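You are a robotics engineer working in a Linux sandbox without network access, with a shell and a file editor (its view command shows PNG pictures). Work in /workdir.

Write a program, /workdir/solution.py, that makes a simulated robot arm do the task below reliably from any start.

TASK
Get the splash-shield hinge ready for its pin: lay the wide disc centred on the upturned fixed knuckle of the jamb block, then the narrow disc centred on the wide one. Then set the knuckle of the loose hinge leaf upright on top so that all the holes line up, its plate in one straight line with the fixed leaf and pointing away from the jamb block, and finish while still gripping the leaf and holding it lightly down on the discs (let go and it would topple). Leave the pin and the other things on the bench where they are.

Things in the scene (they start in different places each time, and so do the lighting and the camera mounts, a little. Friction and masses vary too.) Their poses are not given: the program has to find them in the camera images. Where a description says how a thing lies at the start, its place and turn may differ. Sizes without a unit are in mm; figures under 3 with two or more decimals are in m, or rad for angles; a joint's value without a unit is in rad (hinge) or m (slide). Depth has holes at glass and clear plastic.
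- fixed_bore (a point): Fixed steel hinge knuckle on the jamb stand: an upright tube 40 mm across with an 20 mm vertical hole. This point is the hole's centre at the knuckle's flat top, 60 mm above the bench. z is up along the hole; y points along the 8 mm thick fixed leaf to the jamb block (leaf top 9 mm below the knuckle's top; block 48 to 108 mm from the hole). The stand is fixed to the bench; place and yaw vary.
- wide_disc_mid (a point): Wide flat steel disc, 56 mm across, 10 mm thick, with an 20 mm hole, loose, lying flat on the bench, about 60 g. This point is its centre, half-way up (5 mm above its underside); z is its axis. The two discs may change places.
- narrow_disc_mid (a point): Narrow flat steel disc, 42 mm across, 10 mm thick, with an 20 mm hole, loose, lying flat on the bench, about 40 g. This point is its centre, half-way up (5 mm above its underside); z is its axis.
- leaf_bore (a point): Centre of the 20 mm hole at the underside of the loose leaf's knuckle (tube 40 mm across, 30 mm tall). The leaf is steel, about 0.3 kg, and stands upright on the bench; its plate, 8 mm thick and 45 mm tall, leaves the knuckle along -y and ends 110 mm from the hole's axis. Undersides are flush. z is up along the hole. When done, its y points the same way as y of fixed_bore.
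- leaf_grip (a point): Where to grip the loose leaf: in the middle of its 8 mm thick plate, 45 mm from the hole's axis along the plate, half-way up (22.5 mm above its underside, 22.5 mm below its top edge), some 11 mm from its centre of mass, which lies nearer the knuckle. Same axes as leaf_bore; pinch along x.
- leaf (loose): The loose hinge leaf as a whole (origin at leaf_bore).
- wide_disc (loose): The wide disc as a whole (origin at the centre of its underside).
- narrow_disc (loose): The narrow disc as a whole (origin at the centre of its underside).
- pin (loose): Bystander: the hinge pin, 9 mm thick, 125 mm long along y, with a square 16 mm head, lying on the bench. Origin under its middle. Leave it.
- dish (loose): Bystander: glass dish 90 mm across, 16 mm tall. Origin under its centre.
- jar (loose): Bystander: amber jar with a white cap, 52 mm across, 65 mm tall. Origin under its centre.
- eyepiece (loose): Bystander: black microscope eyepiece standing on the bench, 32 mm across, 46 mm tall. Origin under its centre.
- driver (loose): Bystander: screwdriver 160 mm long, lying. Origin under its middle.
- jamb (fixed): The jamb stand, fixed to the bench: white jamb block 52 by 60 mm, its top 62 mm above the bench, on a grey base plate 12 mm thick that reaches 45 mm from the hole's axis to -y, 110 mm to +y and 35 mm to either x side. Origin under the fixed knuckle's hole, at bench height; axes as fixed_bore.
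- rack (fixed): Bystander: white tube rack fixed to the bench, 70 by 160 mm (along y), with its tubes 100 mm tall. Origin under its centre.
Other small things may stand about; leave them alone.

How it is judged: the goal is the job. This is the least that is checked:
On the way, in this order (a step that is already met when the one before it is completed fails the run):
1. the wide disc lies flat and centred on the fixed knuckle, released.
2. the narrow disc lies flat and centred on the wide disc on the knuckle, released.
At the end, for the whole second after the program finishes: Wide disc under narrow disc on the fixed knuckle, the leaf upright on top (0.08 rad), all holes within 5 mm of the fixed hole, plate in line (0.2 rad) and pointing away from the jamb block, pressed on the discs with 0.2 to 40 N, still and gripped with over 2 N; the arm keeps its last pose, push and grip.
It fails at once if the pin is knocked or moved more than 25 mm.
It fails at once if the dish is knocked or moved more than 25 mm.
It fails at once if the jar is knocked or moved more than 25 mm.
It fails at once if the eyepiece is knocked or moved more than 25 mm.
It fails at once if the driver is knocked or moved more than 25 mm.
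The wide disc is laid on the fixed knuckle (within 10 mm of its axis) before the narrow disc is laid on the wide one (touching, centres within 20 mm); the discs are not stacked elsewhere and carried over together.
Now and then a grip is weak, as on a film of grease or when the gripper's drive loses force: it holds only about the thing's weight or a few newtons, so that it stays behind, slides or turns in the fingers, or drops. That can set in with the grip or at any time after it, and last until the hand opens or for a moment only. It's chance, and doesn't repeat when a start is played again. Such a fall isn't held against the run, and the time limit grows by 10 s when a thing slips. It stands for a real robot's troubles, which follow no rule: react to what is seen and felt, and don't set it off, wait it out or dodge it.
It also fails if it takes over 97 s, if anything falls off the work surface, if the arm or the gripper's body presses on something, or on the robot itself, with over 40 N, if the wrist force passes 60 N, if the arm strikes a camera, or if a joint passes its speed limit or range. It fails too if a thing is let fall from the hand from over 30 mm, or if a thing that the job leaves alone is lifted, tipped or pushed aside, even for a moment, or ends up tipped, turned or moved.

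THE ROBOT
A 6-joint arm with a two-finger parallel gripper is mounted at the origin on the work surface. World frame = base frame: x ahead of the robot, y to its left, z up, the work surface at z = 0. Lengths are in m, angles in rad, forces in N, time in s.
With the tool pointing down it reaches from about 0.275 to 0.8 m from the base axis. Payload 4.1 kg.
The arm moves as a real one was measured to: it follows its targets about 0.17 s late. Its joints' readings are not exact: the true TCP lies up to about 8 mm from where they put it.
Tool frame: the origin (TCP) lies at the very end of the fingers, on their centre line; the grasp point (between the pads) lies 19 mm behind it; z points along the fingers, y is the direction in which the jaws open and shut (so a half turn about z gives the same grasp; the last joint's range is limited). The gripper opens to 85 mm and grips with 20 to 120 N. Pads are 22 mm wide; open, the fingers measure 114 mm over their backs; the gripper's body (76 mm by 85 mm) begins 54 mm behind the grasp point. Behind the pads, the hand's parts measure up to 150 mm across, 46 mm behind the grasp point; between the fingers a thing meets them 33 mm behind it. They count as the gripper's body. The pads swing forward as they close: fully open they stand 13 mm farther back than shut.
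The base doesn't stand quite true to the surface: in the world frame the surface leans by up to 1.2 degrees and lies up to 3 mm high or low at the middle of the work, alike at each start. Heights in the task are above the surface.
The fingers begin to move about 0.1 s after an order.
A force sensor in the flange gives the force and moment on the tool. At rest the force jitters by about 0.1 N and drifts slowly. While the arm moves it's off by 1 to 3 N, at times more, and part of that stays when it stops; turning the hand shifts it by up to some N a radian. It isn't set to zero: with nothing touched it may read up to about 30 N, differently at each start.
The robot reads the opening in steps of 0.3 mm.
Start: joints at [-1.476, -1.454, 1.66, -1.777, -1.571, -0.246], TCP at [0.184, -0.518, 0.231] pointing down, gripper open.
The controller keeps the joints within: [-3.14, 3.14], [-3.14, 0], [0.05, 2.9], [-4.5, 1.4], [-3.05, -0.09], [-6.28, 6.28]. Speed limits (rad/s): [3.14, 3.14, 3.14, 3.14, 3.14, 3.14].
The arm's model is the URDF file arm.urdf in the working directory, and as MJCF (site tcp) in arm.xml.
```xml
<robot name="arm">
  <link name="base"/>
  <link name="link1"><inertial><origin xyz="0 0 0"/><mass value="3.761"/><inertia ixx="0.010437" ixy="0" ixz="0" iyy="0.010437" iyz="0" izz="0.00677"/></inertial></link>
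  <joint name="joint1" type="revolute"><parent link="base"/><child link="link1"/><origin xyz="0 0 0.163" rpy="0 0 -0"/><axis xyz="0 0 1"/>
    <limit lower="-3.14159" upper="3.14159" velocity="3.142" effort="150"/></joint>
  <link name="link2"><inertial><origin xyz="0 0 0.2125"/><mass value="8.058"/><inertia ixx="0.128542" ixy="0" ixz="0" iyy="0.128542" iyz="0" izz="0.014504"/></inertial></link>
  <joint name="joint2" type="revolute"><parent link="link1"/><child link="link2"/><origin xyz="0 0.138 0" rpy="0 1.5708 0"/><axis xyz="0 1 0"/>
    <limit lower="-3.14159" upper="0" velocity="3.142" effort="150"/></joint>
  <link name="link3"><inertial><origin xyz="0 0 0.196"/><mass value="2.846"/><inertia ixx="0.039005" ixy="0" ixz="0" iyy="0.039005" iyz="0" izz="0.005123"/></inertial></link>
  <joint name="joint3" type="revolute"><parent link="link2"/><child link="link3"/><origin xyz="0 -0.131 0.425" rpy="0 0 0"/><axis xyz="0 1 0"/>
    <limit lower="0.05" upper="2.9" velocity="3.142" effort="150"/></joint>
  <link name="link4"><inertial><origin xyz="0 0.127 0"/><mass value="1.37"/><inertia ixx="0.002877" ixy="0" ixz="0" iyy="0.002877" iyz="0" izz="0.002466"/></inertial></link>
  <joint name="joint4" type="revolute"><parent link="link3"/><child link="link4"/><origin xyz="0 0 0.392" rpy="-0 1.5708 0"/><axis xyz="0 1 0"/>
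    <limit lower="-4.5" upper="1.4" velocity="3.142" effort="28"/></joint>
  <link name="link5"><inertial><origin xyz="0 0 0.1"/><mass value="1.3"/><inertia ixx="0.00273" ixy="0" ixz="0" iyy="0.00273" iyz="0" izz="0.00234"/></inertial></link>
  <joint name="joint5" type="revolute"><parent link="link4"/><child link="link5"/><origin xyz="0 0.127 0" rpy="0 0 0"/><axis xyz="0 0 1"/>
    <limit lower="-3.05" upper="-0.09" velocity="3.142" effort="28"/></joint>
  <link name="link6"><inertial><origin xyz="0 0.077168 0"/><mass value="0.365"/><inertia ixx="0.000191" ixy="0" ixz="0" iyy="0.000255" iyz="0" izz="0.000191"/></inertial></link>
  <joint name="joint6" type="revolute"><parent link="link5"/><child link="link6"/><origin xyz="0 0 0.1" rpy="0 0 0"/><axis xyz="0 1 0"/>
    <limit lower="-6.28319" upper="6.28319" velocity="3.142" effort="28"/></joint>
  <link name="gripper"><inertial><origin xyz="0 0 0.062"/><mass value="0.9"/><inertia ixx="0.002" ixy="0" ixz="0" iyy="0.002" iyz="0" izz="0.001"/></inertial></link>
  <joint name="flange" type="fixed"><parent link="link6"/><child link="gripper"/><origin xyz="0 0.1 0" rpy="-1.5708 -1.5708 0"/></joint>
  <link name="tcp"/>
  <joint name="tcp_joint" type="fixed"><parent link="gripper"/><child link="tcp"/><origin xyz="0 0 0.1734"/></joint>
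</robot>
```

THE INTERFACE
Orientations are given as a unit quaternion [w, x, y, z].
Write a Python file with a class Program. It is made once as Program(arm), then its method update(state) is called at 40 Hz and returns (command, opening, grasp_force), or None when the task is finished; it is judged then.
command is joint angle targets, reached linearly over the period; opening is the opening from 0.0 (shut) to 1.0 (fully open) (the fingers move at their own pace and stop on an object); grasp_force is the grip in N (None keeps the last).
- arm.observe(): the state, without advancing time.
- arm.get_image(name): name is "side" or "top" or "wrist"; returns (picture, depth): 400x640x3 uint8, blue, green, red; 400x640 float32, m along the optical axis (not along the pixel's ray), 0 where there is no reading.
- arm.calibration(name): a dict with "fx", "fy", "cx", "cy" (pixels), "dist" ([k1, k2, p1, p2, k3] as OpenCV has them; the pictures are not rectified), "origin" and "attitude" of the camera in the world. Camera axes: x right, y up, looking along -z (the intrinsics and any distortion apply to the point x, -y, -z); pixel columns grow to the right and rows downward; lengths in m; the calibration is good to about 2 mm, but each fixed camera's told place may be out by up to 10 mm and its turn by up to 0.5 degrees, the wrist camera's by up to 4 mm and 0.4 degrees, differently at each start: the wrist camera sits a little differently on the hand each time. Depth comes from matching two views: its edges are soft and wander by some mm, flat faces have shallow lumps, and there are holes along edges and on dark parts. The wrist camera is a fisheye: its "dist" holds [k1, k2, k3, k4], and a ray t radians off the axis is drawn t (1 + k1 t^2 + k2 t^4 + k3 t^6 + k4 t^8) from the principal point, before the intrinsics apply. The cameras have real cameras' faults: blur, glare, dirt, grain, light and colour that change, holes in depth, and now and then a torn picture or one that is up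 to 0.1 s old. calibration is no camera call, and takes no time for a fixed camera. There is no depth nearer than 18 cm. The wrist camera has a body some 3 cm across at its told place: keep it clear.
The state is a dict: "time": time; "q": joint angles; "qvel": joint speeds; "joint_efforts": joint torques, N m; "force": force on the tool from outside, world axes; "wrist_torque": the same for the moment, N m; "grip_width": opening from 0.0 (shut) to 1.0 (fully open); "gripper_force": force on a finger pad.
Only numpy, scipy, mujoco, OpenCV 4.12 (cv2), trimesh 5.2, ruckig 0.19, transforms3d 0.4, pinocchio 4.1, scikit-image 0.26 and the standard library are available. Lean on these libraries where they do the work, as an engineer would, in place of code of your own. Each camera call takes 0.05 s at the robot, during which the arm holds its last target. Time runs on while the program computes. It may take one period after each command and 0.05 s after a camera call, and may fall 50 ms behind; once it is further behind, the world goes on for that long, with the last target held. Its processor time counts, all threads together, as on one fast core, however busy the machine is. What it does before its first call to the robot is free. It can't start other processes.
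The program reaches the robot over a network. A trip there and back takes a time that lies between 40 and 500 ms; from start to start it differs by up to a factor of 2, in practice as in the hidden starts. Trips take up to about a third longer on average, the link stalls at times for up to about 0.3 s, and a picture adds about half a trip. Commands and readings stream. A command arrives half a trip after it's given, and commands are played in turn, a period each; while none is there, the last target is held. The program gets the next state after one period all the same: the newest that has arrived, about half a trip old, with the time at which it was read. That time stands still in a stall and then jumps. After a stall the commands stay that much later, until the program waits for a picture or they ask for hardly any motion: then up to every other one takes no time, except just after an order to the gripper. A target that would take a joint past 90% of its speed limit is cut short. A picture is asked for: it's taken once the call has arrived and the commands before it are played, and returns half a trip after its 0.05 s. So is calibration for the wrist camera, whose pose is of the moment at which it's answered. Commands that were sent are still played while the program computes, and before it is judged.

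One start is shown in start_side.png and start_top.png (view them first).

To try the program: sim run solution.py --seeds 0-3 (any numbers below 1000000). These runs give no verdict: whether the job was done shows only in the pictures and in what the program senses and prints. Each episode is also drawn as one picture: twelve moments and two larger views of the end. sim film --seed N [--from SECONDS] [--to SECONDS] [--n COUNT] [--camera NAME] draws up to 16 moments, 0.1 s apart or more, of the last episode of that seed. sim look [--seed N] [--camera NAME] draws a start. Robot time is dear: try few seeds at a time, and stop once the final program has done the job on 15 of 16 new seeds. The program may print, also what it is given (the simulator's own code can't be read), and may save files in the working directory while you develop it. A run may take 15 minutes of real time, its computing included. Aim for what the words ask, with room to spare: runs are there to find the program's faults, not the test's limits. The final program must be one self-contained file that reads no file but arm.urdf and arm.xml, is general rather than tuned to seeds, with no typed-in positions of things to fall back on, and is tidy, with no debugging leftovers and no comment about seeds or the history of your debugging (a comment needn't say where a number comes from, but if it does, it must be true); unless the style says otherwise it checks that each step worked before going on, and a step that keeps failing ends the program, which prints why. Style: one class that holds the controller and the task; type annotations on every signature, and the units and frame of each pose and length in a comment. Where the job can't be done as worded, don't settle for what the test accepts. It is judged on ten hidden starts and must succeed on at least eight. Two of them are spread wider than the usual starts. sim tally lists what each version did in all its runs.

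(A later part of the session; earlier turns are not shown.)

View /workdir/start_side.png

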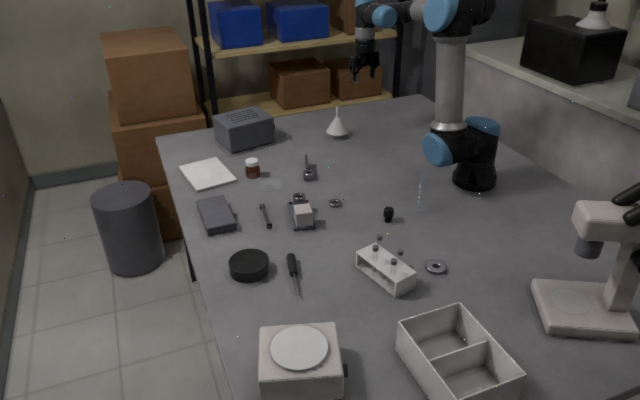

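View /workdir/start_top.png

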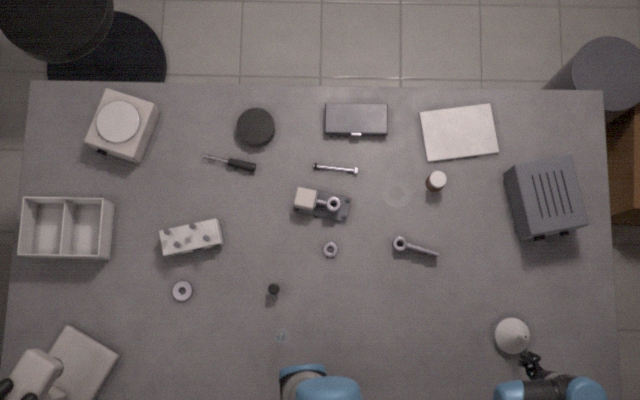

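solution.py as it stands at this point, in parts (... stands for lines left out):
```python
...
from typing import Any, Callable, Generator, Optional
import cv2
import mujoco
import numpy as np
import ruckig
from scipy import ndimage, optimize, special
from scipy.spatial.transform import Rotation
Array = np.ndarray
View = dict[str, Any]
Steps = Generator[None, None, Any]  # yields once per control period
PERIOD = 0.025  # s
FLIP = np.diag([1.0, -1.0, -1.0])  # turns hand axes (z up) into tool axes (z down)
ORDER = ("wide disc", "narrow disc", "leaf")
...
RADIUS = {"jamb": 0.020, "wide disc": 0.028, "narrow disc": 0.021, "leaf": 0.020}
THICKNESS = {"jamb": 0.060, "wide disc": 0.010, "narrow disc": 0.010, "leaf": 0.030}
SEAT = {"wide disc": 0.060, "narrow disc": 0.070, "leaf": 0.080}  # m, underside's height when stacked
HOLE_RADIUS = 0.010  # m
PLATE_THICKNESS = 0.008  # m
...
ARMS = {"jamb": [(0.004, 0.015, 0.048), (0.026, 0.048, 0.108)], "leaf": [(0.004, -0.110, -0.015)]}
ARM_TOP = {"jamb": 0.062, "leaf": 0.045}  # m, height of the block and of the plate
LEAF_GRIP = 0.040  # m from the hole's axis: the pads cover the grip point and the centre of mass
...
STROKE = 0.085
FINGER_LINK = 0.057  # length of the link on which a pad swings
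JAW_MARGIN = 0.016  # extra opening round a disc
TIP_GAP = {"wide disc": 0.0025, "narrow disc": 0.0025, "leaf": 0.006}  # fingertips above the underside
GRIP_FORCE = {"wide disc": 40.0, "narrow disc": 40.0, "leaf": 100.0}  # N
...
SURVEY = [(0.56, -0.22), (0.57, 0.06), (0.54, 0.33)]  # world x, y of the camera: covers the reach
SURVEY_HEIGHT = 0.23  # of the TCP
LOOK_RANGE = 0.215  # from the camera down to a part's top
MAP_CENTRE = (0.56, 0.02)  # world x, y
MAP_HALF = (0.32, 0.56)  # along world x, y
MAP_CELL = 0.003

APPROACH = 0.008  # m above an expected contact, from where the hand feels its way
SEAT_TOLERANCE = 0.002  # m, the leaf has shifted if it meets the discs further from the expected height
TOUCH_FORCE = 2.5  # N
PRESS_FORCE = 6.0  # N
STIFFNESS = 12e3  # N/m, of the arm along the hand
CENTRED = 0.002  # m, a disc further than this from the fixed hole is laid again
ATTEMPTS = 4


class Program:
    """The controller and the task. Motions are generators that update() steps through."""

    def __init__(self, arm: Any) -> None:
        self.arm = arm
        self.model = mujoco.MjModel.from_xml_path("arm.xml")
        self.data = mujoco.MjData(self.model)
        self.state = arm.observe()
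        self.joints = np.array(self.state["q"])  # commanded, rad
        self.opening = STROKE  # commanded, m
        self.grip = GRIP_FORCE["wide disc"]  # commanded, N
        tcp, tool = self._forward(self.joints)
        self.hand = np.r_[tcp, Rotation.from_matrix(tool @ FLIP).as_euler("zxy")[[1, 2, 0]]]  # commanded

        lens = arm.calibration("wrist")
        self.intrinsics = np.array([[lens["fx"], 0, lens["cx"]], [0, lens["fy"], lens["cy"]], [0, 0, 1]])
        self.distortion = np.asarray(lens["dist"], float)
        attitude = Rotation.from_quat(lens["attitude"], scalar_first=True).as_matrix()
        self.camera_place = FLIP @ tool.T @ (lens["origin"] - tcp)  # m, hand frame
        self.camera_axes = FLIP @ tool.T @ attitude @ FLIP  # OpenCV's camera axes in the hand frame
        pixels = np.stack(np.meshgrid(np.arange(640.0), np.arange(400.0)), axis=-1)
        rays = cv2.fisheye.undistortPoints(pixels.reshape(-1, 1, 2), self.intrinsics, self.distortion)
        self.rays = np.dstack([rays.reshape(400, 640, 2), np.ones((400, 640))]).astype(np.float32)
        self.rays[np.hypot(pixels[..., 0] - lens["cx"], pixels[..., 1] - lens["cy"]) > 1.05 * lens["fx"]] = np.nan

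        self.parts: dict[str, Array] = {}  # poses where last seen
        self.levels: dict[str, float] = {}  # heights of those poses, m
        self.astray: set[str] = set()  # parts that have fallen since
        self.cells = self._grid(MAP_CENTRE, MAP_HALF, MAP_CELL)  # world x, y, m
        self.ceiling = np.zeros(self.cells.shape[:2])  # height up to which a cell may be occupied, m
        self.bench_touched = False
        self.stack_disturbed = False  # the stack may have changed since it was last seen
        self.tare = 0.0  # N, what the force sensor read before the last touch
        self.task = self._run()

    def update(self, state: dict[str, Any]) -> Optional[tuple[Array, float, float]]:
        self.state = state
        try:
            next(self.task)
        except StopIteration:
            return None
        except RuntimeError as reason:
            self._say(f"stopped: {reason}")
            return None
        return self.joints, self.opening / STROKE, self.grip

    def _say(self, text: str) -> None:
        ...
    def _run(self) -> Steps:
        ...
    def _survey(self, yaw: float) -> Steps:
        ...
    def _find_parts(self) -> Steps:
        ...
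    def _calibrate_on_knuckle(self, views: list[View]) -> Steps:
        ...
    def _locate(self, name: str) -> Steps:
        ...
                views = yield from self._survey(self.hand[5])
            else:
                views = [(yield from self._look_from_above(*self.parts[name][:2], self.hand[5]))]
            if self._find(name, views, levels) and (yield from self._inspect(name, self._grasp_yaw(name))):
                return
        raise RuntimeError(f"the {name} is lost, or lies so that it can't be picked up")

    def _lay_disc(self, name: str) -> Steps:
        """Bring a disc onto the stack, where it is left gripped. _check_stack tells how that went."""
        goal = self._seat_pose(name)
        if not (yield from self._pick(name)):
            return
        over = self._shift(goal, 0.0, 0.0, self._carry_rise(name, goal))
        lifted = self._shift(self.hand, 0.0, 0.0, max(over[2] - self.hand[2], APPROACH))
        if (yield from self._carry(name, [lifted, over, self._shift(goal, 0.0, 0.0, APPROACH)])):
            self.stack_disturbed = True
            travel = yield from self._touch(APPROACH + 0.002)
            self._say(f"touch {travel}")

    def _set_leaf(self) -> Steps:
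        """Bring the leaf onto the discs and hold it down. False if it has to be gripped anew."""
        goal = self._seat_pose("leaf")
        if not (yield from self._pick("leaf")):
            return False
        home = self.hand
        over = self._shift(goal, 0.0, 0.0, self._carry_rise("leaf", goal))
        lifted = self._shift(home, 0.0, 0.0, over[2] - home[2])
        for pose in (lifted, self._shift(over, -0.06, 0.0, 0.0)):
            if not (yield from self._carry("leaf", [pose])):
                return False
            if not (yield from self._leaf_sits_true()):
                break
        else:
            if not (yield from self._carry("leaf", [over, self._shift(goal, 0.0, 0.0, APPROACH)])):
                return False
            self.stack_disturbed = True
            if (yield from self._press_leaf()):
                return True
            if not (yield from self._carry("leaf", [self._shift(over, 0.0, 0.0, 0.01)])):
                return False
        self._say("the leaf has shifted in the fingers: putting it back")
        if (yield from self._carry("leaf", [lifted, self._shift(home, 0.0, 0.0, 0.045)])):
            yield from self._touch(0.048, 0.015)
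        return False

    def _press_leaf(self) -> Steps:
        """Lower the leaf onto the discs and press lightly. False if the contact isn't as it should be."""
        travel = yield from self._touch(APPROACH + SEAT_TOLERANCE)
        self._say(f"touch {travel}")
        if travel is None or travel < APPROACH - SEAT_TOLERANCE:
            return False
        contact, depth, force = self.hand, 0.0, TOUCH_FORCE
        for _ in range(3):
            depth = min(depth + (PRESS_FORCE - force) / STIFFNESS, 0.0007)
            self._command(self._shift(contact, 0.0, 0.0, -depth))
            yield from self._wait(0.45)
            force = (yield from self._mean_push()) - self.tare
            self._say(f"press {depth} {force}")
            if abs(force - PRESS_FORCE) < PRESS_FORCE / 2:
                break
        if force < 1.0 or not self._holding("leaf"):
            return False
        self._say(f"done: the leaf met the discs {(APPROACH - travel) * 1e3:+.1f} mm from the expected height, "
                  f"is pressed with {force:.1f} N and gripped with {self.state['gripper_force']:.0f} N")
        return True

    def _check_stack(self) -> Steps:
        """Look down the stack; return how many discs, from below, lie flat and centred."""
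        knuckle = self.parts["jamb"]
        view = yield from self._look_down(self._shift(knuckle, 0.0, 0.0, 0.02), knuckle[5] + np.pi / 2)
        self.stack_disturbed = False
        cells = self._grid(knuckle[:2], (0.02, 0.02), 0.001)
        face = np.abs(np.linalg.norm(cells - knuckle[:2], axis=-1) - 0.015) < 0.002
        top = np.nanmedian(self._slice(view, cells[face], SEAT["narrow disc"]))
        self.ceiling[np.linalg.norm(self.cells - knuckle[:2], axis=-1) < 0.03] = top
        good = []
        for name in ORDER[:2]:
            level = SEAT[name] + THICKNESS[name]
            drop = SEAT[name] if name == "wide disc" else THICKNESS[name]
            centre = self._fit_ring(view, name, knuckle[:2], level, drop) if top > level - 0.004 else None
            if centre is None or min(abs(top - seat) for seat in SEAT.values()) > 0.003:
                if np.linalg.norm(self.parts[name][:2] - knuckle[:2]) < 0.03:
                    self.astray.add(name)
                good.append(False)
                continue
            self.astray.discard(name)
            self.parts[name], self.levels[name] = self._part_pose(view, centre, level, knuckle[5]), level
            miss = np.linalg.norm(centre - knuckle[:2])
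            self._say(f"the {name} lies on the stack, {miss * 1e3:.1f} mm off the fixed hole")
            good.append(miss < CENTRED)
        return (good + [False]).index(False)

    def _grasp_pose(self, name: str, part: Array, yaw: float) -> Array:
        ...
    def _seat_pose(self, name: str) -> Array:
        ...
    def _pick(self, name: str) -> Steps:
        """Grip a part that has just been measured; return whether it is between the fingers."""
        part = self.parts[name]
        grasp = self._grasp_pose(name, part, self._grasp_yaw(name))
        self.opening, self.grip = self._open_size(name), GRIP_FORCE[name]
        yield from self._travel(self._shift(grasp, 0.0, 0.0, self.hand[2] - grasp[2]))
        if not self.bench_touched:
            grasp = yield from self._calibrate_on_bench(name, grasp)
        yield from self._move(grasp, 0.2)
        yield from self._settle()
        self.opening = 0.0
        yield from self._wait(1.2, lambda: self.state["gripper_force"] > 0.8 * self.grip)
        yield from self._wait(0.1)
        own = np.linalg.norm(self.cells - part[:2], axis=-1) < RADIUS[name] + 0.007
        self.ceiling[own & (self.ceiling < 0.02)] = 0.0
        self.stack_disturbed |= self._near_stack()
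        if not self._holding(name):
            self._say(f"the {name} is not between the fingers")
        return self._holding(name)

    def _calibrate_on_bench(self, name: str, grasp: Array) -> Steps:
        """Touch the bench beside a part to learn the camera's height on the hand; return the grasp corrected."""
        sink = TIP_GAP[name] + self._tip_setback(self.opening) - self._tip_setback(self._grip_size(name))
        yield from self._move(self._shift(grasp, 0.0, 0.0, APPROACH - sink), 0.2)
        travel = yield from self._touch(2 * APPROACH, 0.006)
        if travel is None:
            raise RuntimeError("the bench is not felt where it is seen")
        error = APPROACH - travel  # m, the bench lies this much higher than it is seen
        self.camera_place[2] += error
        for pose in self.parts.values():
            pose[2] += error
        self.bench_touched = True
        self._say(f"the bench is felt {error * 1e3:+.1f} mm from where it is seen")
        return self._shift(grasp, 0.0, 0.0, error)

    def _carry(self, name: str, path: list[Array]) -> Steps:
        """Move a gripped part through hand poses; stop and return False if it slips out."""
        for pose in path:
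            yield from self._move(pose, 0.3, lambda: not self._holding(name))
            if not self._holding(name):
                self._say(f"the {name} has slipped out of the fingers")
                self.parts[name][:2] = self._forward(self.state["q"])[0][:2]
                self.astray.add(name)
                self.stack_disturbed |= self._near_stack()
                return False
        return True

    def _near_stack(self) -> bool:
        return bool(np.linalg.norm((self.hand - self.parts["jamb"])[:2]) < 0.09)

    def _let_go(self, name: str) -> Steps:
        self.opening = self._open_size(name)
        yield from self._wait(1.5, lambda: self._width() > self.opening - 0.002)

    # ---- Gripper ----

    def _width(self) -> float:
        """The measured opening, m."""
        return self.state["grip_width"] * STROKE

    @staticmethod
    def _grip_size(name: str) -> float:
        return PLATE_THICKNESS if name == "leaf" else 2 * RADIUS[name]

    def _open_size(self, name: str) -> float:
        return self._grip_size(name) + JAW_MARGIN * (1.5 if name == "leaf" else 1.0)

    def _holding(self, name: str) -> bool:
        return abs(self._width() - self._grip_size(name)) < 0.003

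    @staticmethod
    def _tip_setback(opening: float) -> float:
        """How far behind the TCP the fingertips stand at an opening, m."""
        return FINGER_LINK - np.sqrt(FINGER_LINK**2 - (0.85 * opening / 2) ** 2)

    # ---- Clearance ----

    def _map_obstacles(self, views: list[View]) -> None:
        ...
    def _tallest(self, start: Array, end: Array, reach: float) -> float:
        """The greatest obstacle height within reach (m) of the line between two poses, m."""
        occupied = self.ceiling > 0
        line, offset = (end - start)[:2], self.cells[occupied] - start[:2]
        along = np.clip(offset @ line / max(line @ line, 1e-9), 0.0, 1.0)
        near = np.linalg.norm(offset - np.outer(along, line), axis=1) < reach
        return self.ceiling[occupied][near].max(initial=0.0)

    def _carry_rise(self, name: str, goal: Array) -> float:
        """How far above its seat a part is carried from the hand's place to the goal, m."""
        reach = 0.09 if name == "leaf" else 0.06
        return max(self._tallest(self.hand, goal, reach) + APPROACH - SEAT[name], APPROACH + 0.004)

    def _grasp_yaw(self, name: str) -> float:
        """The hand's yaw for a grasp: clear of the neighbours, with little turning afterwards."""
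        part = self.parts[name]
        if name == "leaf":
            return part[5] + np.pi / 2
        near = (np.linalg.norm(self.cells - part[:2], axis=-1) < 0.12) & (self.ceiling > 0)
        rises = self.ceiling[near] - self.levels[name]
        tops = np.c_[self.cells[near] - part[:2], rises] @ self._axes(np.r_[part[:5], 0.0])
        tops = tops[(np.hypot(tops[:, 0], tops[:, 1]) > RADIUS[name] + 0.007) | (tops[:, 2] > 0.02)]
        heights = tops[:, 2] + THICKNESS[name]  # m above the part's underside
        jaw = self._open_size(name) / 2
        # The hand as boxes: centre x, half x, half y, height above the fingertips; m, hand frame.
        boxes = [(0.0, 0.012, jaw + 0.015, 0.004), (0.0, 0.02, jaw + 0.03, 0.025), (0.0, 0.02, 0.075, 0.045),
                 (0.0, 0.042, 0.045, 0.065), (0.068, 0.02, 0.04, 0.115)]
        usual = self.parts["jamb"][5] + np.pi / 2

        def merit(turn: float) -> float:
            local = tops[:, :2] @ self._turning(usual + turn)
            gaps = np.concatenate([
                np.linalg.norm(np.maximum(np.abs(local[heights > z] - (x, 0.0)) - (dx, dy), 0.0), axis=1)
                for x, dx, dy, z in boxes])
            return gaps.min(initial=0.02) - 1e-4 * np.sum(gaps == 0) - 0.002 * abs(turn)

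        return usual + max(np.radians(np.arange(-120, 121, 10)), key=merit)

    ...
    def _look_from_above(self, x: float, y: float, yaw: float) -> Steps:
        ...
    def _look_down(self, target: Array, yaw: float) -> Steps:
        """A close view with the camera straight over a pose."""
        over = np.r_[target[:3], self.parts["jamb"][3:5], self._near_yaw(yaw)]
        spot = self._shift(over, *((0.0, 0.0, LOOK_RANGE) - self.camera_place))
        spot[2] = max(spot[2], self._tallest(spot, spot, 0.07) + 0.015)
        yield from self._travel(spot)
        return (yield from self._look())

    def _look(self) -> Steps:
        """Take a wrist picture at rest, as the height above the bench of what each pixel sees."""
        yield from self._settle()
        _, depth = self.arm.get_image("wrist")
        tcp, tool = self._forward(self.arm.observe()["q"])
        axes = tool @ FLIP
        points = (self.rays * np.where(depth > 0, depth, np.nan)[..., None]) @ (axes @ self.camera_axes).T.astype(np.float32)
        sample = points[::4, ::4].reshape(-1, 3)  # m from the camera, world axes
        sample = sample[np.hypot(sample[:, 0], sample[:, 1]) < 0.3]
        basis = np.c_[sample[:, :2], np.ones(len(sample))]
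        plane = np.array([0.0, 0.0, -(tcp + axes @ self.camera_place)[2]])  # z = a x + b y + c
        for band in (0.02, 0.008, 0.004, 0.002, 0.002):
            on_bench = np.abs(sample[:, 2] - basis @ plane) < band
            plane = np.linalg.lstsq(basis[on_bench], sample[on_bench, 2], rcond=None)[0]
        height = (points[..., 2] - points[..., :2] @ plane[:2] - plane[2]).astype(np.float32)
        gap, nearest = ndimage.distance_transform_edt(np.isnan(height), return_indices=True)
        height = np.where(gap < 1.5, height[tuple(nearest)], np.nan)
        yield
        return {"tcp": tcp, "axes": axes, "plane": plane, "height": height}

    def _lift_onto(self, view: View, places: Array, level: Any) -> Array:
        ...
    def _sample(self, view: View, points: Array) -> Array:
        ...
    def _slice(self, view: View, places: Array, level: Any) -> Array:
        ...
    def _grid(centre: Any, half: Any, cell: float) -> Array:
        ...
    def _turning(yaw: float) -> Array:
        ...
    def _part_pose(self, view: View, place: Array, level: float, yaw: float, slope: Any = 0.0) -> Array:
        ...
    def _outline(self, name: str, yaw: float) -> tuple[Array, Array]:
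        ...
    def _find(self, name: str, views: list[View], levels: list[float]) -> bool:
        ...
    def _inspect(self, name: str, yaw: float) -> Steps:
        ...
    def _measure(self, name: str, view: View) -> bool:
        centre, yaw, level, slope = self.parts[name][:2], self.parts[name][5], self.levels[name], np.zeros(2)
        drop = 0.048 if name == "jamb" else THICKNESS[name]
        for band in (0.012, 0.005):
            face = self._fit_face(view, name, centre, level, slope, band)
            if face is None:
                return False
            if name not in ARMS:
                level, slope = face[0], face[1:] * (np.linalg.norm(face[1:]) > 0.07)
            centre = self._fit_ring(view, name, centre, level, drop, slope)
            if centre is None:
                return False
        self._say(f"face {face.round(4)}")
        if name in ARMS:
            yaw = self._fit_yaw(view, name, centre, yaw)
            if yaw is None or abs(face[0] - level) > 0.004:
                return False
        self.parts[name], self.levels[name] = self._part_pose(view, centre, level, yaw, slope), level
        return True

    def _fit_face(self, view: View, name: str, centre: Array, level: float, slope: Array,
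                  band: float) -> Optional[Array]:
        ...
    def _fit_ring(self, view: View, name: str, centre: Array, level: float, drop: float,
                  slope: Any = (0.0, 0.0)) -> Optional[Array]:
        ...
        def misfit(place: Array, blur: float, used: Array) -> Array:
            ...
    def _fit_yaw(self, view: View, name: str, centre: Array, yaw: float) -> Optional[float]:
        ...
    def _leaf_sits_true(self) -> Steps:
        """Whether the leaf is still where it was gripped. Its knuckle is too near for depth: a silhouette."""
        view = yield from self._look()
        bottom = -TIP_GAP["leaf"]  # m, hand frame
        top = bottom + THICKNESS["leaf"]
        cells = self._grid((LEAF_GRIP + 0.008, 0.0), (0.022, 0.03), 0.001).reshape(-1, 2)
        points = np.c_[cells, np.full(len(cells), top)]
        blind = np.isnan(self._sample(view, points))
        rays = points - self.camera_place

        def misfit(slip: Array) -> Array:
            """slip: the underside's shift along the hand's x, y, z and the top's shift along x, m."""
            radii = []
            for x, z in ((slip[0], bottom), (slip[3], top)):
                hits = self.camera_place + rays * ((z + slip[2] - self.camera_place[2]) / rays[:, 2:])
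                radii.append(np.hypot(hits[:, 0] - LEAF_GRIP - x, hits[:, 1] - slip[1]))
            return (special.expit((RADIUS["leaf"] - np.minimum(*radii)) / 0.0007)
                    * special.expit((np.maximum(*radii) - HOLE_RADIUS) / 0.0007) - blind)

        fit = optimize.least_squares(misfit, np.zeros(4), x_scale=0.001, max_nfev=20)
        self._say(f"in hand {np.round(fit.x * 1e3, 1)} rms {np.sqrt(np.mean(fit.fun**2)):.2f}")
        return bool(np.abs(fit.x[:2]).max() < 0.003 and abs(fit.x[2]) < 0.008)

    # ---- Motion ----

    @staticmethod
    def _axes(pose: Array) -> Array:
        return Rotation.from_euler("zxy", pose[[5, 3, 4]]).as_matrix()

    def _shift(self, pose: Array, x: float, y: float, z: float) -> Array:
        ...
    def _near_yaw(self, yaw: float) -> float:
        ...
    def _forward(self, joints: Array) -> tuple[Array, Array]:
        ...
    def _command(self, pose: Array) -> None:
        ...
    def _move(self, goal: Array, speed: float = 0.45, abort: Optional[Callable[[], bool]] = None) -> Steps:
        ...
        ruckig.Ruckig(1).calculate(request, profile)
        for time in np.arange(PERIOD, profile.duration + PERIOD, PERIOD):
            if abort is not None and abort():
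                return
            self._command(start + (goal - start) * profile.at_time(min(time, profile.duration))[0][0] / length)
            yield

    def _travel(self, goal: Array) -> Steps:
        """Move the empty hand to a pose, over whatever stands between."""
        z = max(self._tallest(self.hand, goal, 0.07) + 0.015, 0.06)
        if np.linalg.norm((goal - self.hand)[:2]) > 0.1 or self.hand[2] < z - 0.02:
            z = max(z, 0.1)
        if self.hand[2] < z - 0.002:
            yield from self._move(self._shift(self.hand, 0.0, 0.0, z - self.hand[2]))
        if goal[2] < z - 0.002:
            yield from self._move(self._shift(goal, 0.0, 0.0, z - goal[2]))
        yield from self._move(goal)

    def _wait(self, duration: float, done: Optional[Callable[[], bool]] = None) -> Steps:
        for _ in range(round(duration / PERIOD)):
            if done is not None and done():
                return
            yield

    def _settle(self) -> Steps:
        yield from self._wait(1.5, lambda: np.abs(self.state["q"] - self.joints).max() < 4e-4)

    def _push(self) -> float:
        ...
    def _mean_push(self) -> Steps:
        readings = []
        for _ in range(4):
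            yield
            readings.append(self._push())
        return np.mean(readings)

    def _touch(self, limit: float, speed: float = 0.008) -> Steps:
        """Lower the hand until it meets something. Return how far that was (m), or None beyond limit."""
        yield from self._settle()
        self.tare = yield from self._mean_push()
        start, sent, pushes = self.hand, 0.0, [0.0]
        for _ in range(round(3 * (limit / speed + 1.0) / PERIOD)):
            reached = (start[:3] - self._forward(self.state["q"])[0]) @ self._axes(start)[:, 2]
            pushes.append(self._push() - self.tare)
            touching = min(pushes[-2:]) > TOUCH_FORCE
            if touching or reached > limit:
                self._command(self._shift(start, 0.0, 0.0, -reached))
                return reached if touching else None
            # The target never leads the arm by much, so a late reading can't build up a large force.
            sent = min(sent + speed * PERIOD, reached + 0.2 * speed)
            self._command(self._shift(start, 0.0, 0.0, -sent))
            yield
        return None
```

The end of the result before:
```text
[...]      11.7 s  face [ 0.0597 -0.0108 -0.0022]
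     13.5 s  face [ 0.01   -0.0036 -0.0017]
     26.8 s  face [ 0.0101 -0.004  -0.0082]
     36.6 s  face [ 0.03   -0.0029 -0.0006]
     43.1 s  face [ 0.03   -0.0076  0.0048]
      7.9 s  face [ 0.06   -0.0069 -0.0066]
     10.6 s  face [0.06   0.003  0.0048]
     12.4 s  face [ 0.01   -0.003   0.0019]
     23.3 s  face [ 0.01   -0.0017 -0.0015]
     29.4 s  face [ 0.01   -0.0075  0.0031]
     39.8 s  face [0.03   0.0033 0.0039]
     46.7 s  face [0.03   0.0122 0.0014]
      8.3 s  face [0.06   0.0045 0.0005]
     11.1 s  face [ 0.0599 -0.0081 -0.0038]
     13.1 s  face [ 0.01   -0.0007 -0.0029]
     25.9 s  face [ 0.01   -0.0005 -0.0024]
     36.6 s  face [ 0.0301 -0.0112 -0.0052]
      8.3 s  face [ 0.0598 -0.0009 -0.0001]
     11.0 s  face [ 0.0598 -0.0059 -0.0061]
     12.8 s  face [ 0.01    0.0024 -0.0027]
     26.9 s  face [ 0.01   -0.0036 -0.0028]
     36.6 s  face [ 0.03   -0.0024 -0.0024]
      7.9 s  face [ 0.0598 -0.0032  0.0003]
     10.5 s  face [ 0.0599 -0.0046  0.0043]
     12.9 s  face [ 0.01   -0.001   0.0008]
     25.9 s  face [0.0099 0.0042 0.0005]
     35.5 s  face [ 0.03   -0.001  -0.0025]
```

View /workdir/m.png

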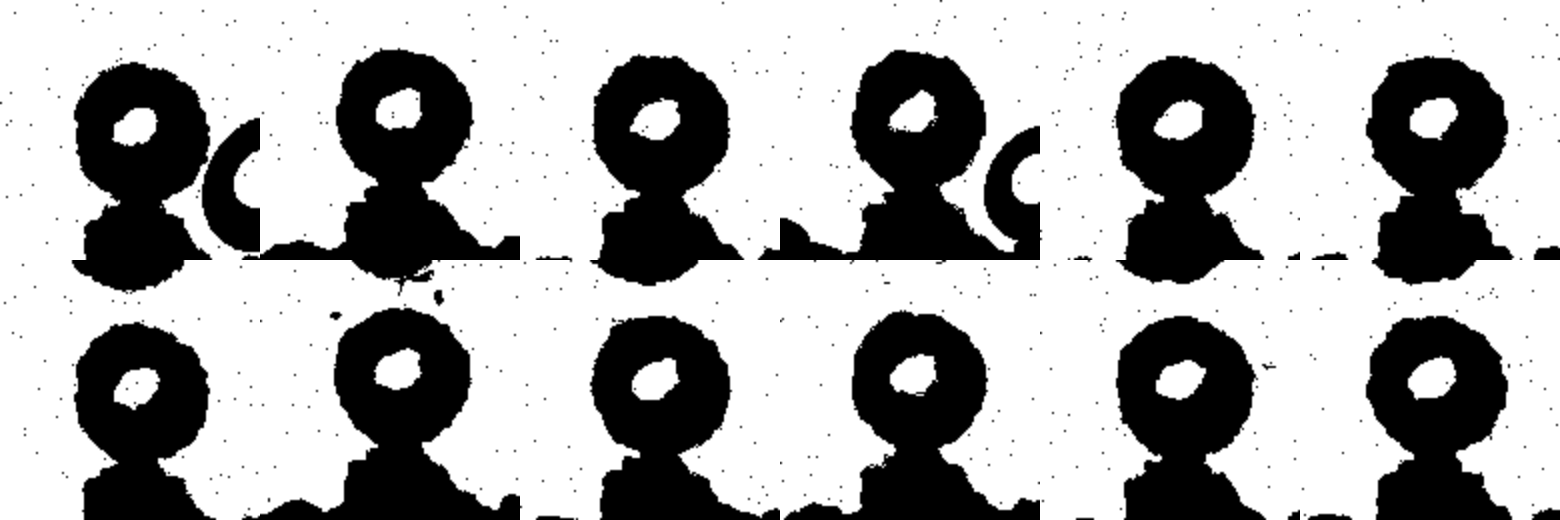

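```bash
cd /workdir; python3 - <<'E'
s=open('solution.py').read()
def between(a,b,new):
    global s
    i=s.index(a); j=s.index(b,i); s=s[:i]+new+s[j:]
def rep(a,b):
    global s
    assert s.count(a)==1,(a,s.count(a)); s=s.replace(a,b)
between('    def _lay_disc(','    def _check_stack(','''    def _lay_disc(self, name: str) -> Steps:
        """Lower a disc onto the stack, still gripped. _check_stack tells afterwards how that went."""
        if not (yield from self._pick(name)):
            return
        goal = self._seat_pose(name)
        lifted, over = self._carry_poses(name, goal, 0.06)
        if (yield from self._carry(name, [lifted, over, self._shift(goal, 0.0, 0.0, APPROACH)])):
            self.stack_disturbed = True
            yield from self._touch(APPROACH + SEAT_TOLERANCE, FEEL_SPEED)

    def _set_leaf(self) -> Steps:
        """Bring the leaf onto the discs and hold it down. False if it has to be gripped anew."""
        if not (yield from self._pick("leaf")):
            return False
        goal = self._seat_pose("leaf")
        lifted, over = self._carry_poses("leaf", goal, 0.12)
        # The grip is checked after lifting, and again short of the stack where the bench is behind the leaf.
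        for pose in (lifted, self._shift(over, -0.06, 0.0, 0.0)):
            yield from self._move(pose, CARRY_SPEED, self._grip_has_weakened)
            if self._grip_has_weakened() or not (yield from self._leaf_sits_true()):
                self._say("the grip on the leaf has given way")
                yield from self._put_leaf_down()
                return False
        self.stack_disturbed = True
        if not (yield from self._carry("leaf", [over, self._shift(goal, 0.0, 0.0, APPROACH)])):
            return False
        if (yield from self._press_leaf()):
            return True
        self._say("the leaf does not sit on the discs as it should")
        if (yield from self._carry("leaf", [self._shift(self.hand, 0.0, 0.0, 0.025)])):
            yield from self._put_leaf_down()
        return False

    def _press_leaf(self) -> Steps:
        """Lower the leaf onto the discs and press lightly. False if the contact isn't as it should be."""
        travel = yield from self._touch(APPROACH + SEAT_TOLERANCE, FEEL_SPEED)
        if travel is None or travel < APPROACH - SEAT_TOLERANCE:
            return False
        contact, depth, force = self.hand, 0.0, TOUCH_FORCE
        for _ in range(3):
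            depth = min(depth + (PRESS_FORCE - force) / STIFFNESS, PRESS_DEPTH)
            self._command(self._shift(contact, 0.0, 0.0, -depth))
            yield from self._wait(0.45)
            force = (yield from self._mean_push()) - self.tare
            if abs(force - PRESS_FORCE) < PRESS_FORCE / 2:
                break
        if force < 0.7 or not self._holding("leaf"):
            return False
        self._say(f"done: the leaf met the discs {(APPROACH - travel) * 1e3:+.1f} mm from the expected height, "
                  f"is pressed with {force:.1f} N and gripped with {self.state['gripper_force']:.0f} N")
        return True

    def _put_leaf_down(self) -> Steps:
        """Stand the leaf, however it hangs in the fingers, on the nearest clear part of the bench."""
        x, y = np.moveaxis(self._grid((0.0, 0.0), (0.09, 0.09), MAP_CELL) @ self._turning(self.hand[5]), -1, 0)
        footprint = ((np.abs(x) < 0.08) & (np.abs(y) < 0.028)) | ((np.abs(x) < 0.02) & (np.abs(y) < 0.04))
        clear = self.cells[cv2.filter2D(np.float32(self.ceiling > 0), -1, np.float32(footprint)) < 0.5]
        clear = clear[np.abs(np.linalg.norm(clear, axis=1) - 0.57) < 0.19]
        spot = np.r_[clear[np.linalg.norm(clear - self.hand[:2], axis=1).argmin()], self.hand[2:]]
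        if np.linalg.norm(spot[:2] - self.hand[:2]) > 0.01:
            spot = self._at_height(spot, max(self._height(spot), self._tallest(self.hand, spot, 0.09) + 0.03))
        start = min(self._height(spot), 0.045)  # the leaf can't hang lower in the fingers than it is tall
        path = [np.r_[self.hand[:2], spot[2:]], spot, self._at_height(spot, start)]
        if (yield from self._carry("leaf", path)):
            yield from self._touch(start, 0.012)
            self._note_astray("leaf")

''')
rep('''        self.ceiling[np.linalg.norm(self.cells - knuckle[:2], axis=-1) < 0.03] = top
        good = []''','''        good = []''')
rep('''        own = np.linalg.norm(self.cells - part[:2], axis=-1) < RADIUS[name] + 0.007
        self.ceiling[own & (self.ceiling < 0.02)] = 0.0
        self.stack_disturbed |= self._near_stack()
        if not self._holding(name):
            self._say(f"the {name} is not between the fingers")
''','''        self.weakest_grip = self.state["gripper_force"]
        self._unmap(name)
        self.stack_disturbed |= self._near_stack()
        if not self._holding(name):
            self._say(f"the {name} is not between the fingers")
''')
rep('''        yield from self._move(self._shift(grasp, 0.0, 0.0, APPROACH - sink), 0.2)
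        travel = yield from self._touch(2 * APPROACH, 0.006)
''','''        yield from self._move(self._shift(grasp, 0.0, 0.0, APPROACH - sink), 0.2)
        travel = yield from self._touch(2 * APPROACH, FEEL_SPEED / 2)
''')
between('    def _carry(','    def _near_stack','''    def _carry(self, name: str, path: list[Array]) -> Steps:
        """Move a gripped part through hand poses; stop and return False if it slips out."""
        for pose in path:
            yield from self._move(pose, CARRY_SPEED, lambda: not self._holding(name))
            if not self._holding(name):
                self._say(f"the {name} has slipped out of the fingers")
                self._note_astray(name)
                return False
        return True

    def _note_astray(self, name: str) -> None:
        """Note that a part now lies somewhere below the hand."""
        self.parts[name][:2] = self._forward(self.state["q"])[0][:2]
        self.astray.add(name)
        self.stack_disturbed |= self._near_stack()

''')
rep('''    @staticmethod
    def _tip_setback''','''    def _grip_has_weakened(self) -> bool:
        return self.weakest_grip < 0.6 * self.grip

    @staticmethod
    def _tip_setback''')
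rep('''        self.state = state
        try:''','''        self.state = state
        self.weakest_grip = min(self.weakest_grip, state["gripper_force"])
        try:''')
rep('''        self.tare = 0.0''','''        self.weakest_grip = 0.0  # N, the least pad force since the last grasp
        self.tare = 0.0''')
rep('''        self.bench_touched = False
''','''        self.bench = np.zeros(3)  # a, b, c of its plane z = a x + b y + c in the world, as last seen
        self.bench_touched = False
''')
between('    def _carry_rise','    def _grasp_yaw','''    def _unmap(self, name: str) -> None:
        """Take a part that is about to be lifted off the map."""
        x, y = np.moveaxis((self.cells - self.parts[name][:2]) @ self._turning(self.parts[name][5]), -1, 0)
        if name == "leaf":
            own = (np.abs(x) < 0.032) & (y > -0.122) & (y < 0.032) & (self.ceiling < 0.06)
        else:
            own = (np.hypot(x, y) < RADIUS[name] + 0.007) & (self.ceiling < 0.02)
        if self.levels[name] < THICKNESS[name] + 0.002:
            self.ceiling[own] = 0.0

    def _height(self, pose: Array) -> float:
        """A pose's height above the bench, m."""
        return pose[2] - self.bench @ (pose[0], pose[1], 1.0)

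    def _at_height(self, pose: Array, height: float) -> Array:
        """A pose moved straight up or down to a height above the bench, m."""
        return pose + np.array([0, 0, height - self._height(pose), 0, 0, 0])

    def _carry_poses(self, name: str, goal: Array, reach: float) -> tuple[Array, Array]:
        """Hand poses over the gripped part and over the goal, between which all within reach (m) is cleared."""
        underside = max(self._tallest(self.hand, goal, reach), SEAT[name]) + CARRY_GAP
        lift = underside - (self.levels[name] - THICKNESS[name])
        lifted = self._at_height(self.hand, self._height(self.hand) + max(lift, CARRY_GAP))
        return lifted, self._shift(goal, 0.0, 0.0, underside - SEAT[name])

''')
rep('''        spot[2] = max(spot[2], self._tallest(spot, spot, 0.07) + 0.015)
        yield from self._travel(spot)
''','''        yield from self._travel(self._at_height(spot, max(self._height(spot), self._safe_height(spot, spot))))
''')
rep('''    def _unmap(''','''    def _safe_height(self, start: Array, end: Array) -> float:
        """The height at which the empty hand clears the stack and all else between two poses, m."""
        return max(self._tallest(start, end, 0.07), SEAT["leaf"]) + 0.015

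    def _unmap(''')
between('    def _travel(','    def _wait(','''    def _travel(self, goal: Array) -> Steps:
        """Move the empty hand to a pose, over whatever stands between."""
        height = self._safe_height(self.hand, goal)
        if self._height(self.hand) < height - 0.003:
            yield from self._move(self._shift(self.hand, 0.0, 0.0, height - self._height(self.hand)))
        if self._height(goal) < height - 0.003:
            yield from self._move(self._shift(goal, 0.0, 0.0, height - self._height(goal)))
        yield from self._move(goal)

''')
rep('''        yield from self._wait(1.5, lambda: np.abs(self.state["q"] - self.joints).max() < 4e-4)''',
'''        yield from self._wait(1.5, lambda: np.abs(self.state["q"] - self.joints).max() < 0.002
                              and np.abs(self.state["qvel"]).max() < 0.005)''')
rep('speed: float = 0.008) -> Steps:\n        """Lower the hand until it meets something.','speed: float) -> Steps:\n        """Lower the hand at speed (m/s) to a contact.')
rep('''        height = (points[..., 2]''','''        if on_bench.sum() > 500:
            self.bench = np.r_[plane[:2], plane[2] + camera @ (-plane[0], -plane[1], 1.0)]
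        height = (points[..., 2]''')
rep('''        axes = tool @ FLIP
        points = (self.rays * np.where(depth > 0, depth, np.nan)[..., None]) @ (axes @ self.camera_axes).T.astype(np.float32)
        sample = points[::4, ::4].reshape(-1, 3)  # m from the camera, world axes
''','''        axes = tool @ FLIP
        camera = tcp + axes @ self.camera_place
        points = self.rays * np.where(depth > 0, depth, np.nan)[..., None]
        points = points @ np.float32(axes @ self.camera_axes).T  # m from the camera, world axes
        sample = points[::4, ::4].reshape(-1, 3)
''')
rep('''np.array([0.0, 0.0, -(tcp + axes @ self.camera_place)[2]])  # z = a x + b y + c''','''np.array([0.0, 0.0, -camera[2]])  # z = a x + b y + c, from the camera''')
between('        view = yield from self._look()\n        bottom','    # ---- Motion','''        view = yield from self._look()
        bottom = -TIP_GAP["leaf"]  # m, hand frame
        top = bottom + THICKNESS["leaf"]
        cells = self._grid((LEAF_GRIP + 0.006, 0.0), (0.018, 0.024), 0.001).reshape(-1, 2)
        on_top = np.c_[cells, np.full(len(cells), top)]
        stretch = (self.camera_place[2] - bottom) / (self.camera_place[2] - top)
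        on_bottom = self.camera_place + (on_top - self.camera_place) * stretch
        radii = np.array([np.hypot(points[:, 0] - LEAF_GRIP, points[:, 1]) for points in (on_top, on_bottom)])
        covered = (radii.min(axis=0) < RADIUS["leaf"] - 0.0015) & (radii.max(axis=0) > HOLE_RADIUS + 0.0015)
        self._say(f"see-through {np.isfinite(self._sample(view, on_top[covered])).sum()}")
        return np.isfinite(self._sample(view, on_top[covered])).sum() < 20 and not self._grip_has_weakened()

''')
rep('''STIFFNESS = 12e3  # N/m, of the arm along the hand
''','''PRESS_DEPTH = 0.0007  # m past the first contact at most: more would tilt a weakly gripped leaf
STIFFNESS = 10e3  # N/m, roughly, of the arm along the hand
''')
rep('''APPROACH = 0.008''','''CARRY_SPEED = 0.3  # m/s
FEEL_SPEED = 0.008  # m/s
CARRY_GAP = 0.012  # m between a carried part and what it passes over
APPROACH = 0.007''')
rep('''        self._say(f"face {face.round(4)}")\n''','')
open('solution.py','w').write(s)
E
cat > inj.py <<'E'

# development only: fake drops and a crooked grasp
import json
_Dbg = Program
class Program(_Dbg):
    def __init__(s, arm):
        super().__init__(arm); s.plan=list(PLAN); s.until=-1; s.cur=None
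    def _pick(s,name):
        s.cur=None
        if s.plan and s.plan[0][:2]==(name,'shift'):
            _,_,dy,dz=s.plan.pop(0); s.parts[name]=s._shift(s.parts[name],0,dy,dz); print('INJECT shift')
        r=yield from super()._pick(name); s.cur=name; return r
    def update(s,st):
        r=super().update(st)
        if r is None: return r
        if s.plan and s.plan[0][:2]==(s.cur,'drop'):
            if np.linalg.norm((s.hand-s.parts['jamb'])[:2])<s.plan[0][2]:
                s.plan.pop(0); s.until=st['time']+.4; print('INJECT drop',st['time']); s.cur=None
        if st['time']<s.until: return r[0],min(1,st['grip_width']+.1) ,r[2]
        return r
E
(cat solution.py dbg.py; echo "PLAN=[('wide disc','drop',.045),('narrow disc','drop',.03),('leaf','shift',0.,.012)]"; cat inj.py) > dev.py; sim run dev.py --seeds 8-9 > out.txt; grep -v "rms 0.[01].* at" out.txt
```

```text
seed 8: ran (91.27 s, 1.69 s of it while the program computed)
  peaks (forces smoothed over 0.04 s; joint_speed as a share of its limit): {'wrist_N': 25.43, 'joint_speed': 0.67}
  printed:
    cam [0.06836628 0.01830585 0.14280862]
      5.7 s  jamb: 0.68 [ 0.632       0.146       0.06600521 -0.01009939 -0.00937011  0.17453293] 0.06
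      5.7 s  wide disc: 0.85 [ 0.431      -0.034       0.01593972 -0.01009939 -0.00937011  0.        ] 0.01
      5.7 s  narrow disc: 0.80 [ 0.491       0.224       0.01311124 -0.00518968 -0.00770354  0.        ] 0.01
      5.7 s  leaf: 0.70 [ 0.485      -0.181       0.0391272  -0.01614982 -0.00856444  6.02138592] 0.03
     10.7 s  the camera sits [ 1.4 -1.8] mm from its told place
     17.6 s  the bench is felt -1.6 mm from where it is seen
    INJECT drop 20.55
     20.8 s  the wide disc has slipped out of the fingers
     24.0 s  wide disc: 0.82 [ 0.569       0.113       0.01353479 -0.01453083 -0.01669616  0.        ] 0.01
     34.1 s  the wide disc lies on the stack, 0.1 mm off the fixed hole
    INJECT drop 39.1167
     39.3 s  the narrow disc has slipped out of the fingers
     41.3 s  the wide disc lies on the stack, 3.0 mm off the fixed hole
     42.2 s  wide disc: rms 0.24 at [633.4 147.1]
     42.2 s  wide disc: rms 0.24 at [633.4 147.1]
     49.1 s  the wide disc lies on the stack, 0.1 mm off the fixed hole
     50.4 s  narrow disc: 0.79 [ 0.515       0.161       0.01205598 -0.01380783 -0.01680663  0.        ] 0.01
     59.9 s  the wide disc lies on the stack, 0.2 mm off the fixed hole
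     59.9 s  the narrow disc lies on the stack, 0.6 mm off the fixed hole
    INJECT shift
     65.5 s  see-through 124
     65.5 s  the grip on the leaf has given way
     72.2 s  leaf: 0.84 [ 0.482      -0.184       0.03685166 -0.02345098 -0.01320436  6.02138592] 0.03
     76.3 s  the grip on the leaf has given way
     79.4 s  leaf: 0.79 [ 0.479      -0.184       0.03681388 -0.02352991 -0.0131759   6.02138592] 0.03
     84.8 s  see-through 8
     86.9 s  see-through 8
     89.9 s  done: the leaf met the discs +0.2 mm from the expected height, is pressed with 5.8 N and gripped with 100 N
    saved data/r217164_13221.pkl
seed 9: ran (81.55 s, 1.56 s of it while the program computed)
  peaks (forces smoothed over 0.04 s; joint_speed as a share of its limit): {'wrist_N': 24.8, 'joint_speed': 0.67}
  printed:
    cam [0.06838128 0.01829963 0.1428157 ]
      5.5 s  jamb: 0.63 [ 0.68        0.14        0.06531348 -0.01530993 -0.01160337  0.17453293] 0.06
      5.5 s  wide disc: 0.87 [ 0.554       0.077       0.01481599 -0.01530993 -0.01160337  0.        ] 0.01
      5.5 s  narrow disc: 0.80 [ 0.488       0.173       0.01258026 -0.01530993 -0.01160337  0.        ] 0.01
      5.5 s  leaf: 0.70 [ 0.488      -0.151       0.03707657 -0.02112085 -0.01092743  6.10865238] 0.03
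     10.6 s  the camera sits [0.1 0.5] mm from its told place
     16.7 s  the bench is felt -1.2 mm from where it is seen
    INJECT drop 19.0667
     19.3 s  the wide disc has slipped out of the fingers
     22.5 s  wide disc: 0.89 [ 0.578       0.08        0.01318237 -0.00948719 -0.01356847  0.        ] 0.01
     31.7 s  the wide disc lies on the stack, 0.4 mm off the fixed hole
    INJECT drop 36.9417
     37.3 s  the narrow disc has slipped out of the fingers
     39.4 s  the wide disc lies on the stack, 4.2 mm off the fixed hole
     40.2 s  wide disc: rms 0.23 at [687.2 143.2]
     40.2 s  wide disc: rms 0.23 at [687.2 143.2]
     47.1 s  the wide disc lies on the stack, 0.3 mm off the fixed hole
     48.2 s  narrow disc: 0.78 [ 0.584       0.158       0.01241941 -0.00884685 -0.0137616   0.        ] 0.01
     57.5 s  the wide disc lies on the stack, 0.3 mm off the fixed hole
     57.5 s  the narrow disc lies on the stack, 0.0 mm off the fixed hole
    INJECT shift
     63.1 s  see-through 98
     63.1 s  the grip on the leaf has given way
     69.8 s  leaf: 0.80 [ 0.491      -0.151       0.03602769 -0.01671157 -0.01248425  6.10865238] 0.03
     75.2 s  see-through 0
     77.3 s  see-through 0
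     80.1 s  done: the leaf met the discs +0.3 mm from the expected height, is pressed with 6.2 N and gripped with 100 N
    saved data/r217148_13222.pkl
seed 8 drawn, picture: /workdir/pics/film_10_8.png
seed 9 drawn, picture: /workdir/pics/film_10_9.png
2 run
```

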